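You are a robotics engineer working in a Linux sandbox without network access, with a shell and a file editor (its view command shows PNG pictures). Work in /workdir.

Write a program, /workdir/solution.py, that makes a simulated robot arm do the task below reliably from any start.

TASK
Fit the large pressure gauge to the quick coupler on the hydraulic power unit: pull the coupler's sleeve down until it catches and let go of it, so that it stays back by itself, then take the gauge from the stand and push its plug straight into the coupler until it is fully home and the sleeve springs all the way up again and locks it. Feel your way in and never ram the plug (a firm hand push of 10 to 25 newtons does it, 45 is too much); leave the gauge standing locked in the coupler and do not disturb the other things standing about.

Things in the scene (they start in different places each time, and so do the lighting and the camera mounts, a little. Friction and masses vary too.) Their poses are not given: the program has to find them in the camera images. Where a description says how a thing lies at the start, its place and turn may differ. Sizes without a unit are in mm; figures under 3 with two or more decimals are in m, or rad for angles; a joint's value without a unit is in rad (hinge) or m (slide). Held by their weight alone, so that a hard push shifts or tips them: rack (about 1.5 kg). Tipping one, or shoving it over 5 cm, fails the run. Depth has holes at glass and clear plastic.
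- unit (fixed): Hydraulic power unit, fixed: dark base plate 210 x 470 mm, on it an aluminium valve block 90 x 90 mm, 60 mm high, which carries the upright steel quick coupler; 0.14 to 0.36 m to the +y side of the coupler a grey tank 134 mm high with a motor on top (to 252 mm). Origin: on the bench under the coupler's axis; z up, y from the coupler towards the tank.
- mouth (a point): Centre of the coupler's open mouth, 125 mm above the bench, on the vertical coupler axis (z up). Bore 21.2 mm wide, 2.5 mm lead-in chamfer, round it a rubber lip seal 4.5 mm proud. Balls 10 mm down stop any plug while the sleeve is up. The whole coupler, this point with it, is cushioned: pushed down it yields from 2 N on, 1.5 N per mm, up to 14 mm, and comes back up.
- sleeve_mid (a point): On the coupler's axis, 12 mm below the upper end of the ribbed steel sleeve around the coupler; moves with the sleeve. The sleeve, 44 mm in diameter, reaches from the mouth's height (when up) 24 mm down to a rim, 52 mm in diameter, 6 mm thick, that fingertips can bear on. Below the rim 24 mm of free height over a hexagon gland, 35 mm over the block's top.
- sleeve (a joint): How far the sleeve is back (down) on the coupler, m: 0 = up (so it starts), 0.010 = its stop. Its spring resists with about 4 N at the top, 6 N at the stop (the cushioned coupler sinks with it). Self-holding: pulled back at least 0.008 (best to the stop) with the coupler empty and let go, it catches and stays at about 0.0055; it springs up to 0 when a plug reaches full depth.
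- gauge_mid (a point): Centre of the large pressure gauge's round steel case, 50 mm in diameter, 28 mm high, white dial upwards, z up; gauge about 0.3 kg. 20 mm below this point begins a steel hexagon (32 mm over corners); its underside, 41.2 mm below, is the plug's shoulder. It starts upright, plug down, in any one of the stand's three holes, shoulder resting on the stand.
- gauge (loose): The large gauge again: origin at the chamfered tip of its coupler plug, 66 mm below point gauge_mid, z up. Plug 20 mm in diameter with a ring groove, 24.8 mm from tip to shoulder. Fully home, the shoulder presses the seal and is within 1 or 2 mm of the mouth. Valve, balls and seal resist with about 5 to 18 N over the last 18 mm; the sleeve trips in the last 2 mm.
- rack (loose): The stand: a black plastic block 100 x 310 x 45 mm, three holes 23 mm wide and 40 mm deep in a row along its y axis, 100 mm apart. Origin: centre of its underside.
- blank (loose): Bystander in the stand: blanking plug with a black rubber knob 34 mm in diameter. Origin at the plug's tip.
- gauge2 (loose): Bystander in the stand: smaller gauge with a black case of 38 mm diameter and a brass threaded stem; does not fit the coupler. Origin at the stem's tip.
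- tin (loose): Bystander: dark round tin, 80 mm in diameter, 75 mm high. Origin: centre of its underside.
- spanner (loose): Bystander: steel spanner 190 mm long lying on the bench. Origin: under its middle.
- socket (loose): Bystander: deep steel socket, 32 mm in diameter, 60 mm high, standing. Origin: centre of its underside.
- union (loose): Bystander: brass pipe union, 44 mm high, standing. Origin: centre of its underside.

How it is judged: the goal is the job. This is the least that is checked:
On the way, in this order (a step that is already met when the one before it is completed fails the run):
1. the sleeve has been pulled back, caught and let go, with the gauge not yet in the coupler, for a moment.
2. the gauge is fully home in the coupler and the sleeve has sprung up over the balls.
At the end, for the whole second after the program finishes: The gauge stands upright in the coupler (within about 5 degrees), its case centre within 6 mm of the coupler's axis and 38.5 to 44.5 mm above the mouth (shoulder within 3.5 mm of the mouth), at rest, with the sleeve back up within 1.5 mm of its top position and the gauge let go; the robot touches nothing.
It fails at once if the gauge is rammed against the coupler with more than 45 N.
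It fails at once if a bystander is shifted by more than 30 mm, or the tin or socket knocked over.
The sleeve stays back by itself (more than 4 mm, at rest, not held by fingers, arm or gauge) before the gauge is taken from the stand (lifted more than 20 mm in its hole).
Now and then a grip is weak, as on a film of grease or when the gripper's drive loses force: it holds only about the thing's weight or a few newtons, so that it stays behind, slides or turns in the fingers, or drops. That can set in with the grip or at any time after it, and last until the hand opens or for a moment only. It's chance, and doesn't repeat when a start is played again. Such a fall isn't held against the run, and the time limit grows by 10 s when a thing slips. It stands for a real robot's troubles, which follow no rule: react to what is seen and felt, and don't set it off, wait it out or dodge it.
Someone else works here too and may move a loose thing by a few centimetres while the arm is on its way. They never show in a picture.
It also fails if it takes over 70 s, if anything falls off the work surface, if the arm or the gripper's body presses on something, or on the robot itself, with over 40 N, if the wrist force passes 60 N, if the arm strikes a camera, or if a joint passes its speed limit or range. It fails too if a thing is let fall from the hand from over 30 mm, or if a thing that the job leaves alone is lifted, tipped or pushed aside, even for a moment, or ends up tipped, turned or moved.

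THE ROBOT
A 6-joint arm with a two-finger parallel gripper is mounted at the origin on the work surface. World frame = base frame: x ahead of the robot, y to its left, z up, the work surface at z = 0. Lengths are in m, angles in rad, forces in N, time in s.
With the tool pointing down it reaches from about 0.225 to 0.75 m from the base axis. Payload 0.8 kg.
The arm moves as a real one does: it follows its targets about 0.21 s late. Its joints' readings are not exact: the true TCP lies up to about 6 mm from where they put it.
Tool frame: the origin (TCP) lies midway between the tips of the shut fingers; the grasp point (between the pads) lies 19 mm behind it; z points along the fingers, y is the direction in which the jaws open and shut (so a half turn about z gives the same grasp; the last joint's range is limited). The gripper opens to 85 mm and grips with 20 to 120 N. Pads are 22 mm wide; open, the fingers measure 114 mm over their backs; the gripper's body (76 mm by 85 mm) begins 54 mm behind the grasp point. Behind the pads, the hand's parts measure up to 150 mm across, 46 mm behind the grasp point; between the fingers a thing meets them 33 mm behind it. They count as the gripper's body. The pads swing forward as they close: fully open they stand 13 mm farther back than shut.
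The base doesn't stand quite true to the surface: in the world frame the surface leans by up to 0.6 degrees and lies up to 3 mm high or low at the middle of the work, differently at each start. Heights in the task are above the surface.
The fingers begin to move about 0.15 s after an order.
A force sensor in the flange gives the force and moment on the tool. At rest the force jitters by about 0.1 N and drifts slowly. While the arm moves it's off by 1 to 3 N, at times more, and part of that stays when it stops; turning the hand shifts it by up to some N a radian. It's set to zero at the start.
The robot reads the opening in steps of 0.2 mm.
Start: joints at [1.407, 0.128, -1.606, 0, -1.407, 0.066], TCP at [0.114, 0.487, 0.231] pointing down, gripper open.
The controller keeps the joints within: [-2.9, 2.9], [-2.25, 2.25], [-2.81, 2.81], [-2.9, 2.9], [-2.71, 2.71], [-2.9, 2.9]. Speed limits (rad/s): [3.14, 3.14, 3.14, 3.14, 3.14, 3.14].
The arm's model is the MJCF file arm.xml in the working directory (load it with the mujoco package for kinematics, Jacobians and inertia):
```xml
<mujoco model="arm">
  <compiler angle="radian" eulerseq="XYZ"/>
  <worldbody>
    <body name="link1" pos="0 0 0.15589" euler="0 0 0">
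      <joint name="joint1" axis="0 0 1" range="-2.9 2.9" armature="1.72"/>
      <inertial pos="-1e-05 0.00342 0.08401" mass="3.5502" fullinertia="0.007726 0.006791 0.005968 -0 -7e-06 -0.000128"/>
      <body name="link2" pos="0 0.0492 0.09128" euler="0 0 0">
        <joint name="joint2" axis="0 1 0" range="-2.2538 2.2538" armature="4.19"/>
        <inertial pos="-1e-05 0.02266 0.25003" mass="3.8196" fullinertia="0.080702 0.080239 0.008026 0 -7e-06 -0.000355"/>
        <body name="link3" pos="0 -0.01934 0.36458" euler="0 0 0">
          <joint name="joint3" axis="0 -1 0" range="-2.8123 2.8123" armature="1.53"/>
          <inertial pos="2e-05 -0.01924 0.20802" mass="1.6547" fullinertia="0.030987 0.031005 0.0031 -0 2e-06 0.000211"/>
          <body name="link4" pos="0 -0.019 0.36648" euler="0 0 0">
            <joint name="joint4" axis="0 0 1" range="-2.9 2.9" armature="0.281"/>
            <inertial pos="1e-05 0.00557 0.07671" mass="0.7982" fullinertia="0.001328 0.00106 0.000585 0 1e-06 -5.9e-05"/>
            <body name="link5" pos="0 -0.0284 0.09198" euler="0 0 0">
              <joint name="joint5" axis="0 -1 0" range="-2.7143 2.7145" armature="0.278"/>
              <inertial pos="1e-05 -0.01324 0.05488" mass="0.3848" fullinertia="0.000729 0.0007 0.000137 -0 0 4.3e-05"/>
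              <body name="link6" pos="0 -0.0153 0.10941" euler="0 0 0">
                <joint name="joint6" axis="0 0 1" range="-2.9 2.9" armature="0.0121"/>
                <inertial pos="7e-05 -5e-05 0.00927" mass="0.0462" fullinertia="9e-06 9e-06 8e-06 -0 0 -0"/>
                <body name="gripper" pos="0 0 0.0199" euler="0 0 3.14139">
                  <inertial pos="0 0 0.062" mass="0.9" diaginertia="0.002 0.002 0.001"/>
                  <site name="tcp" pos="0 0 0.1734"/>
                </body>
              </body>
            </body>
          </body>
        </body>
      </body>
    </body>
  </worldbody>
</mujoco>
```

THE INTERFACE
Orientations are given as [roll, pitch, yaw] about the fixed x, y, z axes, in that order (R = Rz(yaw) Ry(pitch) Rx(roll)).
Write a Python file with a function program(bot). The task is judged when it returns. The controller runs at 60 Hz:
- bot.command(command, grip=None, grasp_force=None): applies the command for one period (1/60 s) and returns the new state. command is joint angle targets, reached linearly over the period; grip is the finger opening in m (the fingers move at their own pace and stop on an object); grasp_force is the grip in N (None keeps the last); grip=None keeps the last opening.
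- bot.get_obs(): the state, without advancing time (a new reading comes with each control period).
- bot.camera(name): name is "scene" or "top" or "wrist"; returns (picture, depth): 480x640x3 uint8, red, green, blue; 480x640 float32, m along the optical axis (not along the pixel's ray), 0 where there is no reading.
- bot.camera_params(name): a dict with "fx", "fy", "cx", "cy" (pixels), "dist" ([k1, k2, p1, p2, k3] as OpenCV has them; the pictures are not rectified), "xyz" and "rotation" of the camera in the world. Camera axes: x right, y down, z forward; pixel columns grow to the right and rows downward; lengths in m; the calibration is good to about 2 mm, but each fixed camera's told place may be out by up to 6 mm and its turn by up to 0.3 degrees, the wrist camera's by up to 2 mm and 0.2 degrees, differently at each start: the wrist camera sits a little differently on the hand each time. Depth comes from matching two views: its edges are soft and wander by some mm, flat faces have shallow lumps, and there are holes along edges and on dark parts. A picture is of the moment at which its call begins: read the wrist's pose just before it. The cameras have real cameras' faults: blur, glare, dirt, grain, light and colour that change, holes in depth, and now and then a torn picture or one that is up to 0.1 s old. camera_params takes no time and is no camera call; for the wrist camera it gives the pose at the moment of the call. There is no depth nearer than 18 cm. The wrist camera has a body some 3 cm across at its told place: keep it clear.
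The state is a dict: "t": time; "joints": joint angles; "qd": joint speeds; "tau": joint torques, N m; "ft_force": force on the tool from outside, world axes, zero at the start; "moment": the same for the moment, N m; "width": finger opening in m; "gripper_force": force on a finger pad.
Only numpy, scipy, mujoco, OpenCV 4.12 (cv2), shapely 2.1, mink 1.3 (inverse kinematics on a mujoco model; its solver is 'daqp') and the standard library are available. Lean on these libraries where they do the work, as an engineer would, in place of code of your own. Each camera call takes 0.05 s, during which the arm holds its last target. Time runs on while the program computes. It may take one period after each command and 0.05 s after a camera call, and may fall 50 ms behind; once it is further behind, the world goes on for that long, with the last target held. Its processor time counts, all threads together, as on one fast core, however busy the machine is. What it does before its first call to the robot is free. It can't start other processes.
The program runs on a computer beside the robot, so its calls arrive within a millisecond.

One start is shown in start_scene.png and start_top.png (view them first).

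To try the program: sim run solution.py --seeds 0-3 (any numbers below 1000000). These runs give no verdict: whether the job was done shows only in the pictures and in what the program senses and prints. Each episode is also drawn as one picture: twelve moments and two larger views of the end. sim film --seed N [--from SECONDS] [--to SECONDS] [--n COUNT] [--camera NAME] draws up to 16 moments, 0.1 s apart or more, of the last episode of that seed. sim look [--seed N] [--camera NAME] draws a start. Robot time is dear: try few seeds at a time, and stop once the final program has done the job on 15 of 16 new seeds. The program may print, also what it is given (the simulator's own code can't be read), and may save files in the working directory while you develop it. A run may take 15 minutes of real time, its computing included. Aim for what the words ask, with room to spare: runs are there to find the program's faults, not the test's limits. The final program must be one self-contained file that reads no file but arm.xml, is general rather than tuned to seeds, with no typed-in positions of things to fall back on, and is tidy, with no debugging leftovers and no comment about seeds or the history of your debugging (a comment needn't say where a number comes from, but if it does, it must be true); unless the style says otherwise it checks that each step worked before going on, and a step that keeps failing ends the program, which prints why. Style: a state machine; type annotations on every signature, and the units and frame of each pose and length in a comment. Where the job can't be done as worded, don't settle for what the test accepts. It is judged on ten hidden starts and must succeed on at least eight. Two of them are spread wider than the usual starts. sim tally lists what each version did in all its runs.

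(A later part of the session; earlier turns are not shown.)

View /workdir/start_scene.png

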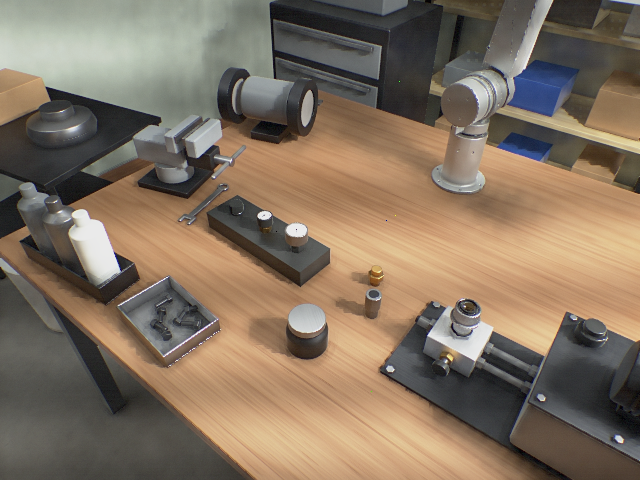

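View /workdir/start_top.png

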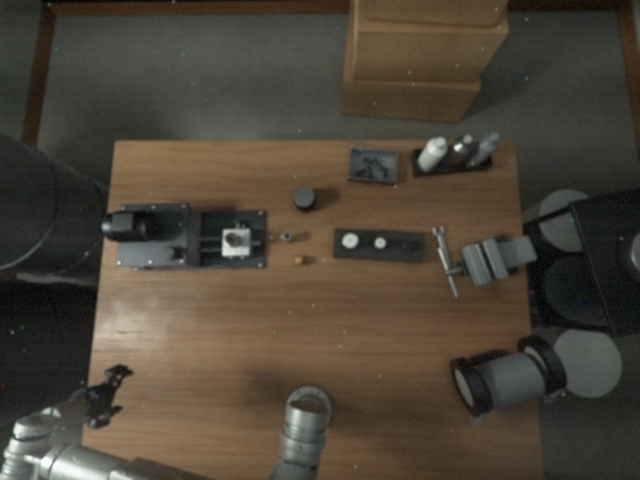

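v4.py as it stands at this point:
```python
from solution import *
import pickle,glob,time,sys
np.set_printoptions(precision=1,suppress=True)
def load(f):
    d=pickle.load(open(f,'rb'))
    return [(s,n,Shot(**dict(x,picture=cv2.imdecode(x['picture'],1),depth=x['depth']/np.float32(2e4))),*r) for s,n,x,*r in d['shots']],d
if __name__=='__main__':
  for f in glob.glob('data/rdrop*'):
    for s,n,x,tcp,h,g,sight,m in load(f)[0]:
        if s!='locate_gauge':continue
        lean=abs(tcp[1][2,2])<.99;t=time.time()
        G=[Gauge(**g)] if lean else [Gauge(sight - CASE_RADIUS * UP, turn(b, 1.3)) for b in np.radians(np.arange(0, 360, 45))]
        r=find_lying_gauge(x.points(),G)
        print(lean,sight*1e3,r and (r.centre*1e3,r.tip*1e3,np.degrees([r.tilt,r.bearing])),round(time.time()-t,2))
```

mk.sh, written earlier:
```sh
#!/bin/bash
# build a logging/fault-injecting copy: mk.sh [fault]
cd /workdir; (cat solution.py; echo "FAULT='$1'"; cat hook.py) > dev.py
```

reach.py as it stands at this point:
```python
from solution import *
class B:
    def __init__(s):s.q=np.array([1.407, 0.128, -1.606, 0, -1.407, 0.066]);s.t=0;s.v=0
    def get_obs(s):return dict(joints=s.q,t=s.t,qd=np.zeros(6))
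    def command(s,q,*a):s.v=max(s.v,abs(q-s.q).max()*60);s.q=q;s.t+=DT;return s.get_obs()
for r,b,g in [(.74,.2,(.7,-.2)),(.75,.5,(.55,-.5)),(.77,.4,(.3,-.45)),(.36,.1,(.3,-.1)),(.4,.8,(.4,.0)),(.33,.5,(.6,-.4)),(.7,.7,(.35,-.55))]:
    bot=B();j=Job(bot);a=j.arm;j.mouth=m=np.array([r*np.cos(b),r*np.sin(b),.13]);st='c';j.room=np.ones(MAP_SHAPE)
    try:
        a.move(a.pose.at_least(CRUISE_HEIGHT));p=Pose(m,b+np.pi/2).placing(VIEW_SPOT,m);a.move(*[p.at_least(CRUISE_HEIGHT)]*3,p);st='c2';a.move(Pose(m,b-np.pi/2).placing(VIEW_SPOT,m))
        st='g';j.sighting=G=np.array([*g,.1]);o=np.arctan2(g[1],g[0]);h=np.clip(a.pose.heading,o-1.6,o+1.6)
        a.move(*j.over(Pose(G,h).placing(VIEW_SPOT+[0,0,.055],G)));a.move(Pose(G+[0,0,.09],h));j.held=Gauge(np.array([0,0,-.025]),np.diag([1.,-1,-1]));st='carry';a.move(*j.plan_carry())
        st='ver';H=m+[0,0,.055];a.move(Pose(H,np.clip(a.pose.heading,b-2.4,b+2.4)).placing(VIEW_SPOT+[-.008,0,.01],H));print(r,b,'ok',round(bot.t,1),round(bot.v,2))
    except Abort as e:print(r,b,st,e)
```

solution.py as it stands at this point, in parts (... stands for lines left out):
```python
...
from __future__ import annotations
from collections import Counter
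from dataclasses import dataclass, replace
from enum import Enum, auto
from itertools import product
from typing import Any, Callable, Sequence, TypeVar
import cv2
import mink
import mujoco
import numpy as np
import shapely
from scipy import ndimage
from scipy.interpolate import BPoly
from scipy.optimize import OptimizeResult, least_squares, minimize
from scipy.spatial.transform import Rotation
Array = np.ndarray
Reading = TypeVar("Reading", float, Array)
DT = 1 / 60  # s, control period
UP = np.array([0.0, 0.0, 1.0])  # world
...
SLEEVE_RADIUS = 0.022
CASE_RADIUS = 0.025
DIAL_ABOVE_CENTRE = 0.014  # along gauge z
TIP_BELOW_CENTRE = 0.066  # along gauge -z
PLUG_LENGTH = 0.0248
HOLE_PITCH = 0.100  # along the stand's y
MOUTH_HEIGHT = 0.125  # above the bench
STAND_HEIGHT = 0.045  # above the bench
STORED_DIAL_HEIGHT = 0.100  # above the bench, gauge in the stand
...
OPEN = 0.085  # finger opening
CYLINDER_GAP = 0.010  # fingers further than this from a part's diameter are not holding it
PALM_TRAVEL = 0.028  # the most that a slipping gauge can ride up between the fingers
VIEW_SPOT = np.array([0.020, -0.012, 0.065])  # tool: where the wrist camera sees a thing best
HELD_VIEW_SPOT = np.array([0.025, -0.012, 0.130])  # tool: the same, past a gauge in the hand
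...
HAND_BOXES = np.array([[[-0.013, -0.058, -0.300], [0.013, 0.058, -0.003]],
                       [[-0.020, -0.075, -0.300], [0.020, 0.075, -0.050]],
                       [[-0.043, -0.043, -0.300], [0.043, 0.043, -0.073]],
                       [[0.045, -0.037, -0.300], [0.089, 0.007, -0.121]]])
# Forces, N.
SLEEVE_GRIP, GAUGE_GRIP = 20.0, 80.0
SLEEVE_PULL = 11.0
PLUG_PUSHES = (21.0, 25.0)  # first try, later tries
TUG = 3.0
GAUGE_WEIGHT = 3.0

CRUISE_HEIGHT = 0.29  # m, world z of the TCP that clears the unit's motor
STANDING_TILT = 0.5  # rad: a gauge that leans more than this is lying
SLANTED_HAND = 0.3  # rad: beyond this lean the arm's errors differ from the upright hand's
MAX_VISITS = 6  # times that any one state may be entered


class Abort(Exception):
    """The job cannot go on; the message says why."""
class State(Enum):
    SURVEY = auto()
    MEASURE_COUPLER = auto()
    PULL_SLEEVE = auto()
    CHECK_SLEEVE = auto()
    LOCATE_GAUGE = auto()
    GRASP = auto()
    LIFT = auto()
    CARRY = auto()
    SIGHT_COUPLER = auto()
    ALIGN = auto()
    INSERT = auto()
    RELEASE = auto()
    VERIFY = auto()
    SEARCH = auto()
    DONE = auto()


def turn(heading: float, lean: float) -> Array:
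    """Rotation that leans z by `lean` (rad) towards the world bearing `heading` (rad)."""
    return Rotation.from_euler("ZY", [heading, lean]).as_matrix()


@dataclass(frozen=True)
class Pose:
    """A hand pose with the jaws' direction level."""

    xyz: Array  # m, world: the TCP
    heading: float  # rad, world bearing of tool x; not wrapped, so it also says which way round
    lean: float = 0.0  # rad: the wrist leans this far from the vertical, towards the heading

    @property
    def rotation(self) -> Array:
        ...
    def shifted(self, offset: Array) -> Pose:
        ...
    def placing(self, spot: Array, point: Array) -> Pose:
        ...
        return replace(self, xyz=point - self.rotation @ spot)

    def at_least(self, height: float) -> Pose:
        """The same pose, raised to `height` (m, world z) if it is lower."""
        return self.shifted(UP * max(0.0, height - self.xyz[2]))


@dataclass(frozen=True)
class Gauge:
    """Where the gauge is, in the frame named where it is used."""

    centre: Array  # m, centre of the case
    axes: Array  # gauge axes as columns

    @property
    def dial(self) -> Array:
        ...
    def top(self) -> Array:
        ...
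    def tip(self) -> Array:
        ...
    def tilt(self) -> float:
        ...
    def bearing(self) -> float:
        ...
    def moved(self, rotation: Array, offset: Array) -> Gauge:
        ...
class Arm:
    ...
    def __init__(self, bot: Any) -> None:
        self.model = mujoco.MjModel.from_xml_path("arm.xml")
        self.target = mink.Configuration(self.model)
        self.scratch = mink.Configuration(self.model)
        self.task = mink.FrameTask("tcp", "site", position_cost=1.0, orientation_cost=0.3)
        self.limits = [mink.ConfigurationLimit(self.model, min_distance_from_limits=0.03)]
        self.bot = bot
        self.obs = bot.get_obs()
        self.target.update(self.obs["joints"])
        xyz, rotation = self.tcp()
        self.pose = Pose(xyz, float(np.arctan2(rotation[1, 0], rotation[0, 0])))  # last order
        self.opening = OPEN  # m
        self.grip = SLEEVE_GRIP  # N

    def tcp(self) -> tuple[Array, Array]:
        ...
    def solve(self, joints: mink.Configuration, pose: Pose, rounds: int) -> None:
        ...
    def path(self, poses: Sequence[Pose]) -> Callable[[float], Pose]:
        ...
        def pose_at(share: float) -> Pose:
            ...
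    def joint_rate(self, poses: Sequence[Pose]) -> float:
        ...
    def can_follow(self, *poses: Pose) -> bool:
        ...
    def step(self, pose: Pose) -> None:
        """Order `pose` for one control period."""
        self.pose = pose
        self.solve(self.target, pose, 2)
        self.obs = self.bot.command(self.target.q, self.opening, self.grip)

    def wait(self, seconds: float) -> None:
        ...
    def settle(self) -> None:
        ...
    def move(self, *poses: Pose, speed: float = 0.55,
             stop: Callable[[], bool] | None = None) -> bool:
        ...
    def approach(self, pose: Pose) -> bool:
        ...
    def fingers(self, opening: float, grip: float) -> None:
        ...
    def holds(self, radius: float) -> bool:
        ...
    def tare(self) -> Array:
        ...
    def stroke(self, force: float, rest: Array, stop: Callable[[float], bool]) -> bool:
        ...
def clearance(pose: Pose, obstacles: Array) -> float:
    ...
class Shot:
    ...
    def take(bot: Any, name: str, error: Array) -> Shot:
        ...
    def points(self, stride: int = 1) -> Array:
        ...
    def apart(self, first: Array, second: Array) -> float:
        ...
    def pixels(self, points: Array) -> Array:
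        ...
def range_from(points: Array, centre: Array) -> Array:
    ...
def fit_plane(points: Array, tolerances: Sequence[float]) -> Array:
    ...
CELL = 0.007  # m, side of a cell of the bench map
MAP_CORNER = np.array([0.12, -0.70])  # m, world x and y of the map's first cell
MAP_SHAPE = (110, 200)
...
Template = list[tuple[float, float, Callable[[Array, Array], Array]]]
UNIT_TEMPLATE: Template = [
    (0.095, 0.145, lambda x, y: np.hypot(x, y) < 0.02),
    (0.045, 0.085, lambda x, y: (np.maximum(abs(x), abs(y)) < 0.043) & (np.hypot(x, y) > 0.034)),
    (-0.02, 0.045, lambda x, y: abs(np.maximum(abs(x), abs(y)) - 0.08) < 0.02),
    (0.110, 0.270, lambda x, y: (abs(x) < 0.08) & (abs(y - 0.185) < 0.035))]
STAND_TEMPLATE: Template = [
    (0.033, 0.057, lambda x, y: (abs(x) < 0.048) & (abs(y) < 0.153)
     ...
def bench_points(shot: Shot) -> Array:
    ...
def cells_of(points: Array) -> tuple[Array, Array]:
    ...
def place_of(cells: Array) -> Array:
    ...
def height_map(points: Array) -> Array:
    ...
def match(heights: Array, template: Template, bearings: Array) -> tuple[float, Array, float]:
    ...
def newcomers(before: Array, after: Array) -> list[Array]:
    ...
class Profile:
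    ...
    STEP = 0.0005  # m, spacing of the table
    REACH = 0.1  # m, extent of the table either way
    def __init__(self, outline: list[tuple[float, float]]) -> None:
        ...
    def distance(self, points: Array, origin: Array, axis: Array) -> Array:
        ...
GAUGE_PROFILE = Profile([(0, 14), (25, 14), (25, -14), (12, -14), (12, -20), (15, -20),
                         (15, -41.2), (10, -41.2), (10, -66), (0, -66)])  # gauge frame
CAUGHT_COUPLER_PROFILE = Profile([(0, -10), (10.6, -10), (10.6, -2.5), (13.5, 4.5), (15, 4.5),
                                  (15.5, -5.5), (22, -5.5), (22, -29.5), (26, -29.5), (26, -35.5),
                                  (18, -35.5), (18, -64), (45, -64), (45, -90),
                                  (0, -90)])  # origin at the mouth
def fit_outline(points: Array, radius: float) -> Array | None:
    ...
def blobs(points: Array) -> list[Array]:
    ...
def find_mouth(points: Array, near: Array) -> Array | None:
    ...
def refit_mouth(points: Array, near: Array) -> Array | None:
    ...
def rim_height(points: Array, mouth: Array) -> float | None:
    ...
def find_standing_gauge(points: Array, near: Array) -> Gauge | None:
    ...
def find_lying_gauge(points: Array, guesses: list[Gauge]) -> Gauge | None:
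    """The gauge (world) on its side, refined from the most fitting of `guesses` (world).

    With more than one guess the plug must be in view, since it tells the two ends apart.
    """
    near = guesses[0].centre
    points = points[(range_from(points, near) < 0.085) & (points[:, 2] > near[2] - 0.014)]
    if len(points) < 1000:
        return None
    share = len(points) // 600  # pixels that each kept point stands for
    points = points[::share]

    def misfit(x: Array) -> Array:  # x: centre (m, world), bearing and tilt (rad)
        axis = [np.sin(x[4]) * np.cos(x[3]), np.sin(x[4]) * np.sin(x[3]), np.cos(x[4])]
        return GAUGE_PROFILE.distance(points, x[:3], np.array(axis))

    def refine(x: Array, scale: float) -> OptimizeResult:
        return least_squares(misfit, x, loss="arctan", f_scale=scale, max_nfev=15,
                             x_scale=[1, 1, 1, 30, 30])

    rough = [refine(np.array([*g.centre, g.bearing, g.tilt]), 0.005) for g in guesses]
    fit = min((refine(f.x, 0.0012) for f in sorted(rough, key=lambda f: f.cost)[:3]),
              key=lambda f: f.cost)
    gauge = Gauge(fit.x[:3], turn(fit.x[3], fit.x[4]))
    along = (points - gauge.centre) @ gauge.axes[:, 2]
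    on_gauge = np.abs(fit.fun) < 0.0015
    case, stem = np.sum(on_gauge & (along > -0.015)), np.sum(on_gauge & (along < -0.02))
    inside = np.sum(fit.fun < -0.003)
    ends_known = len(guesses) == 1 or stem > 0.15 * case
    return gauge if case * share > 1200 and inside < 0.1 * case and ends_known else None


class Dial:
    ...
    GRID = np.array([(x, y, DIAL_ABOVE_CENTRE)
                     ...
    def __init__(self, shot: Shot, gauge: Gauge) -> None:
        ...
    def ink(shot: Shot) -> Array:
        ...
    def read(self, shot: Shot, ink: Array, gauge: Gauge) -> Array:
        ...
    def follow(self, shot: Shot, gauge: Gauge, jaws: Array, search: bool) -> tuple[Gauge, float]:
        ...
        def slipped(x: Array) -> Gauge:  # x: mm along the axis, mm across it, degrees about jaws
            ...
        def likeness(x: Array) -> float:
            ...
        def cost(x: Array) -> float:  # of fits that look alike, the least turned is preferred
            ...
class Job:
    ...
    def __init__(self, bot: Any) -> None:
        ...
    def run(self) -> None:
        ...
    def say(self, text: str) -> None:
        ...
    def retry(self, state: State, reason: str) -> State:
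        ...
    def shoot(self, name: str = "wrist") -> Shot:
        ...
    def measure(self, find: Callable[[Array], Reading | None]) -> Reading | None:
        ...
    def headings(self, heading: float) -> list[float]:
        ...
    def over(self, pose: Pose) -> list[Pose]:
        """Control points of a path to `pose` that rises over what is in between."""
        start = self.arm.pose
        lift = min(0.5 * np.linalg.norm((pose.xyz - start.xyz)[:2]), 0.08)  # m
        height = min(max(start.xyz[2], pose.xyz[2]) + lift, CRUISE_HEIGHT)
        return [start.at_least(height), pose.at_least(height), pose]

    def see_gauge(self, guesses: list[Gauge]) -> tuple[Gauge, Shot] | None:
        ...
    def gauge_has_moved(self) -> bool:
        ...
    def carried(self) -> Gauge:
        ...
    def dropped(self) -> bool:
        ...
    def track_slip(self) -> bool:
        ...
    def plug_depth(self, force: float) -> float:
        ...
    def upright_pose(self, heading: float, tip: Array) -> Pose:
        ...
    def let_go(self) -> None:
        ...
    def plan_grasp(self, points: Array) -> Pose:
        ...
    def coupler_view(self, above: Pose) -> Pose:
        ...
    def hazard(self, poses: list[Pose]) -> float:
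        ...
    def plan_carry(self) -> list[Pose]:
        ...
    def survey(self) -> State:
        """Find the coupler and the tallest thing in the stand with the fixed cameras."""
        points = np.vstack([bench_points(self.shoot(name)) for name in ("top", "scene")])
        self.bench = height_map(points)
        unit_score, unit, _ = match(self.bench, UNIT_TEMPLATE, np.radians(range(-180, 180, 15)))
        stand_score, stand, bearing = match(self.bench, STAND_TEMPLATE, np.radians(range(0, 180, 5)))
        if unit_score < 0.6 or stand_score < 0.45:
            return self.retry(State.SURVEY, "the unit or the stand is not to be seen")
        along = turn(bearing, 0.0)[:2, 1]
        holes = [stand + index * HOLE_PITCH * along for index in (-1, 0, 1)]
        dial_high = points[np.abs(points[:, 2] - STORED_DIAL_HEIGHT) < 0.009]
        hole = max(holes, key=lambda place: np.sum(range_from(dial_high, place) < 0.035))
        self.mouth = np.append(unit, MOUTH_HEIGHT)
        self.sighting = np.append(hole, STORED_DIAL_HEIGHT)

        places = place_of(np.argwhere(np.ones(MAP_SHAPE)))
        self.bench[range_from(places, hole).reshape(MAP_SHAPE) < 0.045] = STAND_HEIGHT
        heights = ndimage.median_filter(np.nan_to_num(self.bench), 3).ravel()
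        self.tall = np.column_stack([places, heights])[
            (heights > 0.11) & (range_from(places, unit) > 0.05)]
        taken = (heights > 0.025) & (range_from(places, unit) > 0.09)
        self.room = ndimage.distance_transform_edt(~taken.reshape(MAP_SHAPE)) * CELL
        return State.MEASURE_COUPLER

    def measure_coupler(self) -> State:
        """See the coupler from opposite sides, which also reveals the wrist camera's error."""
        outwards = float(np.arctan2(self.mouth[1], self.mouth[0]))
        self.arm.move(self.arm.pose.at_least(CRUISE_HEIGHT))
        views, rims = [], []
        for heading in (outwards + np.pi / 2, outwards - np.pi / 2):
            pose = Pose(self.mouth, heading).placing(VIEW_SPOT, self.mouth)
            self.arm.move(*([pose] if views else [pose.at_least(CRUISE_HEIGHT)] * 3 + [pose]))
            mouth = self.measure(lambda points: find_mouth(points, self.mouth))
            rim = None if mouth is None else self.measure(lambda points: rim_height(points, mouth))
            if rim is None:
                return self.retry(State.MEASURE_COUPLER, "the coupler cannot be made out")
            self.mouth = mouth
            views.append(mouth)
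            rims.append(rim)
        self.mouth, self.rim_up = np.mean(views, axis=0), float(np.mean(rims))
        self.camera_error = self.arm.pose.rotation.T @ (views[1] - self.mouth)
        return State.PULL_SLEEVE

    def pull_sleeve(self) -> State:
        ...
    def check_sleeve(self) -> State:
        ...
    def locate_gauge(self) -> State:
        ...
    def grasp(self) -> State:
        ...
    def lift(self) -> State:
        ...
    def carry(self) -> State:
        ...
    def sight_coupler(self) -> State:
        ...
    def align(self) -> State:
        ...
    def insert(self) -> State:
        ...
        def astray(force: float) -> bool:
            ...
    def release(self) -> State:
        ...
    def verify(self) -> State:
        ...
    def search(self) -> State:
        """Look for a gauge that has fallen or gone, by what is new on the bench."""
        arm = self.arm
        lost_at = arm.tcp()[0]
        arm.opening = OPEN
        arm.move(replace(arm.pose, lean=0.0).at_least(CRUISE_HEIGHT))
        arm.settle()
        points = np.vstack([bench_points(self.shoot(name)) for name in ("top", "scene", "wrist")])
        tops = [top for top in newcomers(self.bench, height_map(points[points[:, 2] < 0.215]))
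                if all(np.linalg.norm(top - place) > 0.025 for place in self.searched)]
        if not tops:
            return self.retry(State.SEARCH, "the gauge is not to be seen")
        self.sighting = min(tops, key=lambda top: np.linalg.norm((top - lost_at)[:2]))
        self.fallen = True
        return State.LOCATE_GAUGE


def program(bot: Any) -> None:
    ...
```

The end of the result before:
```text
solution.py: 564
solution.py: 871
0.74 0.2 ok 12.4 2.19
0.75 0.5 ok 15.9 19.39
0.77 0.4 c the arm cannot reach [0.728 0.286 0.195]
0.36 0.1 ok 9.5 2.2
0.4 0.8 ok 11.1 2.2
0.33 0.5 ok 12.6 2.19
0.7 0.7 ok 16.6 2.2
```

```bash
cd /workdir; python - <<'E'
s=open('solution.py').read()
def R(a,b):
    global s
    assert s.count(a)==1,(s.count(a),a)
    s=s.replace(a,b)
R('''        self.target = mink.Conf''','''        self.model.joint("joint3").range[1] = -0.15  # rad: the elbow never snaps through
        self.target = mink.Conf''')
R('''        self.solve(self.target, pose, 2)
''','''        before = self.target.q
        self.solve(self.target, pose, 2)
        change = self.target.q - before
        self.target.update(before + change / max(1.0, np.abs(change).max() / (JOINT_SPEED * DT)))
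''')
R("CRUISE_HEIGHT = 0.29  # m, world z of the TCP that clears the unit's motor\n","JOINT_SPEED = 2.6  # rad/s, the most that is ever ordered\nCRUISE_HEIGHT = 0.29  # m, world z of the TCP that clears the unit's motor\nCRUISE_REACH = 0.68  # m from the base's axis, within easy reach at that height\n")
R('''

@dataclass(frozen=True)
class Gauge''','''
    def aloft(self, height: float = CRUISE_HEIGHT) -> Pose:
        """A waypoint at `height` (m, world z) above this pose, drawn in to stay within reach."""
        scale = min(1.0, CRUISE_REACH / np.linalg.norm(self.xyz[:2]))
        return replace(self, xyz=self.xyz * [scale, scale, 1.0]).at_least(height)


@dataclass(frozen=True)
class Gauge''')
R("[start.at_least(height), pose.at_least(height), pose]","[start.aloft(height), pose.aloft(height), pose]")
R("self.arm.move(self.arm.pose.at_least(CRUISE_HEIGHT))","self.arm.move(self.arm.pose.aloft())")
R("[pose.at_least(CRUISE_HEIGHT)] * 3","[pose.aloft()] * 3")
R("replace(arm.pose, lean=0.0).at_least(CRUISE_HEIGHT)","replace(arm.pose, lean=0.0).aloft()")
R('''    points = points[(range_from(points, near) < 0.085) & (points[:, 2] > near[2] - 0.014)]''','''    points = points[(range_from(points, near) < 0.085) & (points[:, 2] > near[2] - 0.014)]''')
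R('''        stand_score, stand, bearing = match(self.bench, STAND_TEMPLATE, np.radians(range(0, 180, 5)))
''','''        stand_score, stand, bearing = match(self.bench, STAND_TEMPLATE,
                                            np.radians(range(0, 180, 5)))
''')
open('solution.py','w').write(s)
E
awk 'length>100{print FNR": "$0}' solution.py
sed -i 's/a.pose.at_least(CRUISE_HEIGHT)/a.pose.aloft()/; s/p.at_least(CRUISE_HEIGHT)/p.aloft()/' reach.py; python reach.py; ./mk.sh drop; sim run dev.py --seeds 13-16
```

```text
575:         centre = fit_outline(face, CASE_RADIUS) if len(face) > 200 and tilt < STANDING_TILT else None
0.74 0.2 ok 12.1 2.19
0.75 0.5 ok 15.6 2.19
0.77 0.4 ok 15.5 2.2
0.36 0.1 ok 9.5 2.2
0.4 0.8 ok 11.1 2.2
0.33 0.5 ok 12.6 2.19
0.7 0.7 ok 16.5 2.2
seed 13: ran (62.12 s, 1.17 s of it while the program computed)
  peaks (forces smoothed over 0.04 s; joint_speed as a share of its limit): {'wrist_N': 18.69, 'joint_speed': 0.67}
  printed:
    [ 18.4 s] the sleeve stays 6.2 mm back
       seen off [3. 0. 5.]
       seen off [-0.  0. -0.]
    [ 28.7 s] the gauge has dropped; going to SEARCH
       seen off [-0.  5.  3.]
       seen off [-1.  3. -2.]
    [ 46.6 s] pushed with 12 N, plug 1 mm in
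    [ 47.4 s] the plug has missed the bore; going to ALIGN
    [ 49.9 s] pushed with 12 N, plug -3 mm in
    [ 50.5 s] the plug has missed the bore; going to ALIGN
    [ 56.0 s] pushed with 21 N, plug 22 mm in
       seen off [-0. -1.  1.]
    [ 60.7 s] shoulder 0.7 mm above the mouth, rim 0.8 mm below where it started
    [ 60.7 s] done: the gauge stands locked in the coupler
    survey@0.0 measure_coupler@1.0 pull_sleeve@11.8 check_sleeve@17.4 locate_gauge@18.5 grasp@21.9 lift@25.2 carry@26.0 search@28.7 locate_gauge@29.9 grasp@34.8 lift@38.0 carry@38.9 sight_coupler@41.5 align@43.3 insert@45.0 align@47.4 insert@48.6 align@50.5 insert@51.7 release@57.9 verify@59.0 
    mouth [0.6501 0.2987 0.1297] aim [ 0.8 -2.7 -1.7] cam [ 1.4  0.7 -0.2] gauge [0.384 0.107 0.03 ] 1.28 1.56 grasp 1.56 0.7
seed 14: ran (40.15 s, 1.98 s of it while the program computed)
  peaks (forces smoothed over 0.04 s; joint_speed as a share of its limit): {'wrist_N': 12.49, 'joint_speed': 0.67}
  printed:
    [ 17.9 s] the sleeve stays 6.0 mm back
       seen off [ 6. -7.  3.]
       seen off [-1.  0. -0.]
    [ 29.1 s] the gauge has dropped; going to SEARCH
    [ 31.6 s] the gauge is not where it was expected; going to SEARCH
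    [ 34.4 s] the gauge is not where it was expected; going to SEARCH
    [ 36.3 s] the gauge is not to be seen; going to SEARCH
    [ 37.1 s] the gauge is not to be seen; going to SEARCH
    [ 37.9 s] the gauge is not to be seen; going to SEARCH
    [ 38.7 s] the gauge is not to be seen; going to SEARCH
    [ 38.7 s] giving up in SEARCH: this step has been tried 6 times
    survey@0.0 measure_coupler@1.0 pull_sleeve@11.5 check_sleeve@17.0 locate_gauge@18.1 grasp@22.0 lift@25.3 carry@26.1 align@28.7 search@29.1 locate_gauge@30.4 search@32.1 locate_gauge@33.2 search@35.1 search@36.5 search@37.2 search@38.0 
    mouth [0.5346 0.275  0.1262] aim [0. 0. 0.] cam [ 0.4 -0.1 -0.2] gauge [ 0.492 -0.237  0.089] 0.0 0.0 grasp -0.04 0.0
seed 15: ran (66.99 s, 1.39 s of it while the program computed)
  peaks (forces smoothed over 0.04 s; joint_speed as a share of its limit): {'wrist_N': 20.11, 'joint_speed': 0.67}
  printed:
    [ 18.3 s] the sleeve stays 6.2 mm back
       seen off [ 1. -2.  1.]
       seen off [-0.  0. -0.]
       follow lift True like 0.88 dial [ -0.1   0.4 -11.4] tip [  0.   -0.2 -11.4]
    [ 25.8 s] the gauge has slipped 11 mm in the hand
    [ 27.8 s] the gauge slipped as it was lifted; going to LOCATE_GAUGE
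       seen off [-0.  0. -0.]
       seen off [-0.  0. -0.]
    [ 36.6 s] the gauge has dropped; going to SEARCH
       seen off [ 1.  4. -1.]
       seen off [-3.  5. -2.]
       follow insert True like 0.95 dial [ 0.  -0.  -2.2] tip [ 0.1 -0.3 -2.2]
    [ 60.8 s] the gauge has slipped 2 mm in the hand
    [ 60.8 s] pushed with 22 N, plug 26 mm in
       seen off [-1. -2.  1.]
    [ 65.6 s] shoulder 0.9 mm above the mouth, rim 1.2 mm below where it started
    [ 65.6 s] done: the gauge stands locked in the coupler
    survey@0.0 measure_coupler@1.0 pull_sleeve@11.7 check_sleeve@17.4 locate_gauge@18.4 grasp@21.8 lift@25.1 locate_gauge@27.8 grasp@29.9 lift@33.2 carry@34.0 search@36.6 locate_gauge@37.9 grasp@43.6 lift@47.0 carry@47.9 sight_coupler@52.8 align@54.7 insert@56.4 release@62.9 verify@64.0 
    mouth [0.6586 0.2608 0.1296] aim [ 0.3 -2.7 -2.4] cam [ 1.5 -2.3 -0.2] gauge [0.275 0.004 0.027] 1.28 2.13 grasp 2.13 0.7
seed 16: ran (57.11 s, 1.34 s of it while the program computed)
  peaks (forces smoothed over 0.04 s; joint_speed as a share of its limit): {'wrist_N': 18.91, 'joint_speed': 0.67}
  printed:
    [ 17.9 s] the sleeve stays 6.2 mm back
       seen off [ 3. -7.  8.]
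       seen off [-0.  0.  0.]
    [ 28.3 s] the gauge has dropped; going to SEARCH
       seen off [-1.  0.  5.]
       seen off [-0.  5.  1.]
       follow insert True like 0.90 dial [-0.5  0.6 -2.2] tip [-0.3  0.3 -2.2]
    [ 50.9 s] the gauge has slipped 2 mm in the hand
    [ 50.9 s] pushed with 21 N, plug 25 mm in
       seen off [ 0. -1.  0.]
    [ 55.7 s] shoulder 0.3 mm above the mouth, rim 1.7 mm below where it started
    [ 55.7 s] done: the gauge stands locked in the coupler
    survey@0.0 measure_coupler@1.1 pull_sleeve@11.5 check_sleeve@16.9 locate_gauge@18.0 grasp@22.0 lift@25.2 carry@26.0 search@28.3 locate_gauge@29.6 grasp@35.2 lift@38.6 carry@39.5 sight_coupler@42.6 align@44.8 insert@46.5 release@52.8 verify@54.0 
    mouth [0.4427 0.3529 0.1295] aim [ 0.6 -2.4 -4.1] cam [ 0.  -0.6 -0.2] gauge [ 0.311 -0.088  0.034] 1.3 2.31 grasp 2.31 0.52
seed 13 drawn, picture: /workdir/pics/film_27_13.png
seed 14 drawn, picture: /workdir/pics/film_27_14.png
seed 15 drawn, picture: /workdir/pics/film_27_15.png
seed 16 drawn, picture: /workdir/pics/film_27_16.png
4 run
```

```bash
cd /workdir; ls data/r*; python - <<'E'
from v4 import *
S,d=load('data/rdrop_0.65_0.30.pkl');m=S[-1][-1]
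L=[l for l in d['log'] if l[0]=='insert']
for l in L[:480:8]:print('%.1f'%l[1],(np.array(l[2:5])-m)*1e3,np.array(l[5:8])-L[0][5:8])
for s,n,x,tcp,h,g,sight,m in S:
    if s=='sight_coupler':
        P=x.points();r=refit_mouth(P,m);print((r-m)*1e3)
        pic=x.picture[...,::-1].copy();a=np.linspace(0,6.28,40)
        for rr,z in((.022,-.0055),(.026,-.0295),(.014,.0045)):
            for p in x.pixels(r+np.c_[rr*np.cos(a),rr*np.sin(a),z+0*a]):cv2.circle(pic,tuple(p.round().astype(int)),1,(0,0,255),-1)
    if s=='align':
        G=Gauge(**h).moved(tcp[1],tcp[0]);pic2=x.picture[...,::-1].copy()
        for p in x.pixels(np.c_[.025*np.cos(a),.025*np.sin(a),.014+0*a]@G.axes.T+G.centre):cv2.circle(pic2,tuple(p.round().astype(int)),1,(0,0,255),-1)
cv2.imwrite('a.png',np.hstack([pic,pic2]))
E
```

View /workdir/a.png

View /workdir/pics/film_27_14.png

```text
data/rdrop_0.44_0.35.pkl
data/rdrop_0.53_0.25.pkl
data/rdrop_0.53_0.28.pkl
data/rdrop_0.63_0.13.pkl
data/rdrop_0.65_0.30.pkl
data/rdrop_0.66_0.19.pkl
data/rdrop_0.66_0.26.pkl
45.0 [ 0.9  8.2 57.5] [0. 0. 0.]
45.1 [ 0.9  8.2 55.5] [-0.1  0.1  0.2]
45.3 [ 0.9  8.2 53.5] [ 0.5 -0.1  0. ]
45.4 [ 0.9  8.2 51.5] [0.3 0.4 0.2]
45.5 [ 0.9  8.2 49.5] [ 0.4 -0.3  0. ]
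45.7 [ 0.9  8.2 47.5] [0.5 0.  0. ]
45.8 [ 0.9  8.2 45.5] [ 0.4 -0.5  0.4]
46.0 [ 0.9  8.2 43.5] [-1.1 -1.7  3.3]
46.1 [ 0.9  8.2 41.5] [-1.8 -2.3  4.8]
46.2 [ 0.9  8.2 39.5] [-2.9 -3.4  7.2]
46.4 [ 0.9  8.1 37.7] [-3.8 -4.5  9.6]
46.5 [ 0.9  8.1 37.7] [-4.4 -5.1 11.5]
46.6 [ 0.9  8.1 37.7] [-5.1 -5.1 12. ]
46.8 [ 0.9  8.1 38.3] [-5.  -5.7 11.9]
46.9 [ 0.9  8.1 42.1] [-5.1 -5.8 12. ]
47.1 [ 0.9  8.1 48.4] [-3.3 -5.6  9.1]
47.2 [ 0.9  8.1 54.3] [-2.5 -3.4  3.7]
47.3 [ 0.9  8.1 57.1] [ 0.2  0.8 -0.6]
48.6 [-1.1 11.7 56.1] [ 0.4 -0.2 -0.1]
48.8 [-1.1 11.7 54.1] [ 0.5 -0.4 -0.1]
48.9 [-1.1 11.7 52.1] [0.3 0.1 0. ]
49.0 [-1.1 11.7 50.1] [0.6 0.3 0.6]
49.1 [-1.1 11.7 48.1] [-0.5 -1.   3.5]
49.3 [-1.1 11.7 46.1] [-1.1 -1.7  5.3]
49.4 [-1.1 11.7 44.1] [-1.1 -2.1  6.7]
49.5 [-1.1 11.7 42.1] [-1.3 -2.3  8.8]
49.7 [-1.1 11.7 41.8] [-2.2 -2.6 10.2]
49.8 [-1.1 11.7 41.8] [-2.5 -3.2 11. ]
50.0 [-1.1 11.7 42.2] [-2.5 -3.2 11.1]
50.1 [-1.1 11.7 46. ] [-2.8 -3.4 11. ]
50.3 [-1.1 11.7 52.5] [-1.1 -3.3  9.4]
50.4 [-1.1 11.7 56.8] [-0.7 -1.9  5.7]
51.8 [-1.1  4.8 56. ] [-0.1  0.9 -0.3]
51.9 [-1.1  4.8 54. ] [-0.2  0.6 -0.5]
52.0 [-1.1  4.8 52. ] [-0.1  0.2 -0.1]
52.1 [-1.1  4.8 50. ] [-0.2  0.5  0.1]
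52.3 [-1.1  4.8 48. ] [-0.4  0.4 -0.1]
52.4 [-1.1  4.8 46. ] [-0.   0.1  0.3]
52.5 [-1.1  4.8 44. ] [0.5 0.3 0.2]
52.7 [-1.1  4.8 42. ] [0.9 0.2 0.5]
52.8 [-1.1  4.8 40. ] [ 0.2 -0.1  2.6]
53.0 [-1.1  4.8 38. ] [-0.2  0.3  3.9]
53.1 [-1.1  4.8 36. ] [0.7 1.3 3. ]
53.2 [-1.1  4.8 34. ] [1.6 1.6 4.7]
53.4 [-1.1  4.8 32. ] [1.5 1.3 6.9]
53.5 [-1.1  4.8 30. ] [2.3 1.8 4.9]
53.6 [-1.   4.8 28. ] [4.  3.5 4.4]
53.8 [-0.9  4.8 26. ] [4.2 3.4 4.8]
53.9 [-0.8  4.8 24. ] [4.5 3.9 4.6]
54.0 [-0.7  4.8 22. ] [4.1 3.4 6.7]
54.1 [-0.6  4.8 20. ] [3.  4.4 7. ]
54.3 [-0.6  4.8 18. ] [2.7 4.  8.8]
54.4 [-0.6  4.8 16. ] [ 1.6  2.7 11.1]
54.5 [-0.6  4.8 14.2] [ 0.4  2.4 12.9]
54.7 [-0.6  4.8 12.7] [-0.1  2.  14.5]
54.8 [-0.6  4.8 11.5] [-1.2  1.  15.6]
55.0 [-0.6  4.8 10.5] [-2.1  0.6 17.2]
55.1 [-0.6  4.8  9.6] [-1.9  0.4 18.5]
55.2 [-0.6  4.8  9. ] [-2.2  0.1 18.8]
55.4 [-0.6  4.8  8.4] [-2.3 -0.7 19.6]
[ 0.8 -2.7 -1.7]
[ 0.8 -2.7 -1.6]
```

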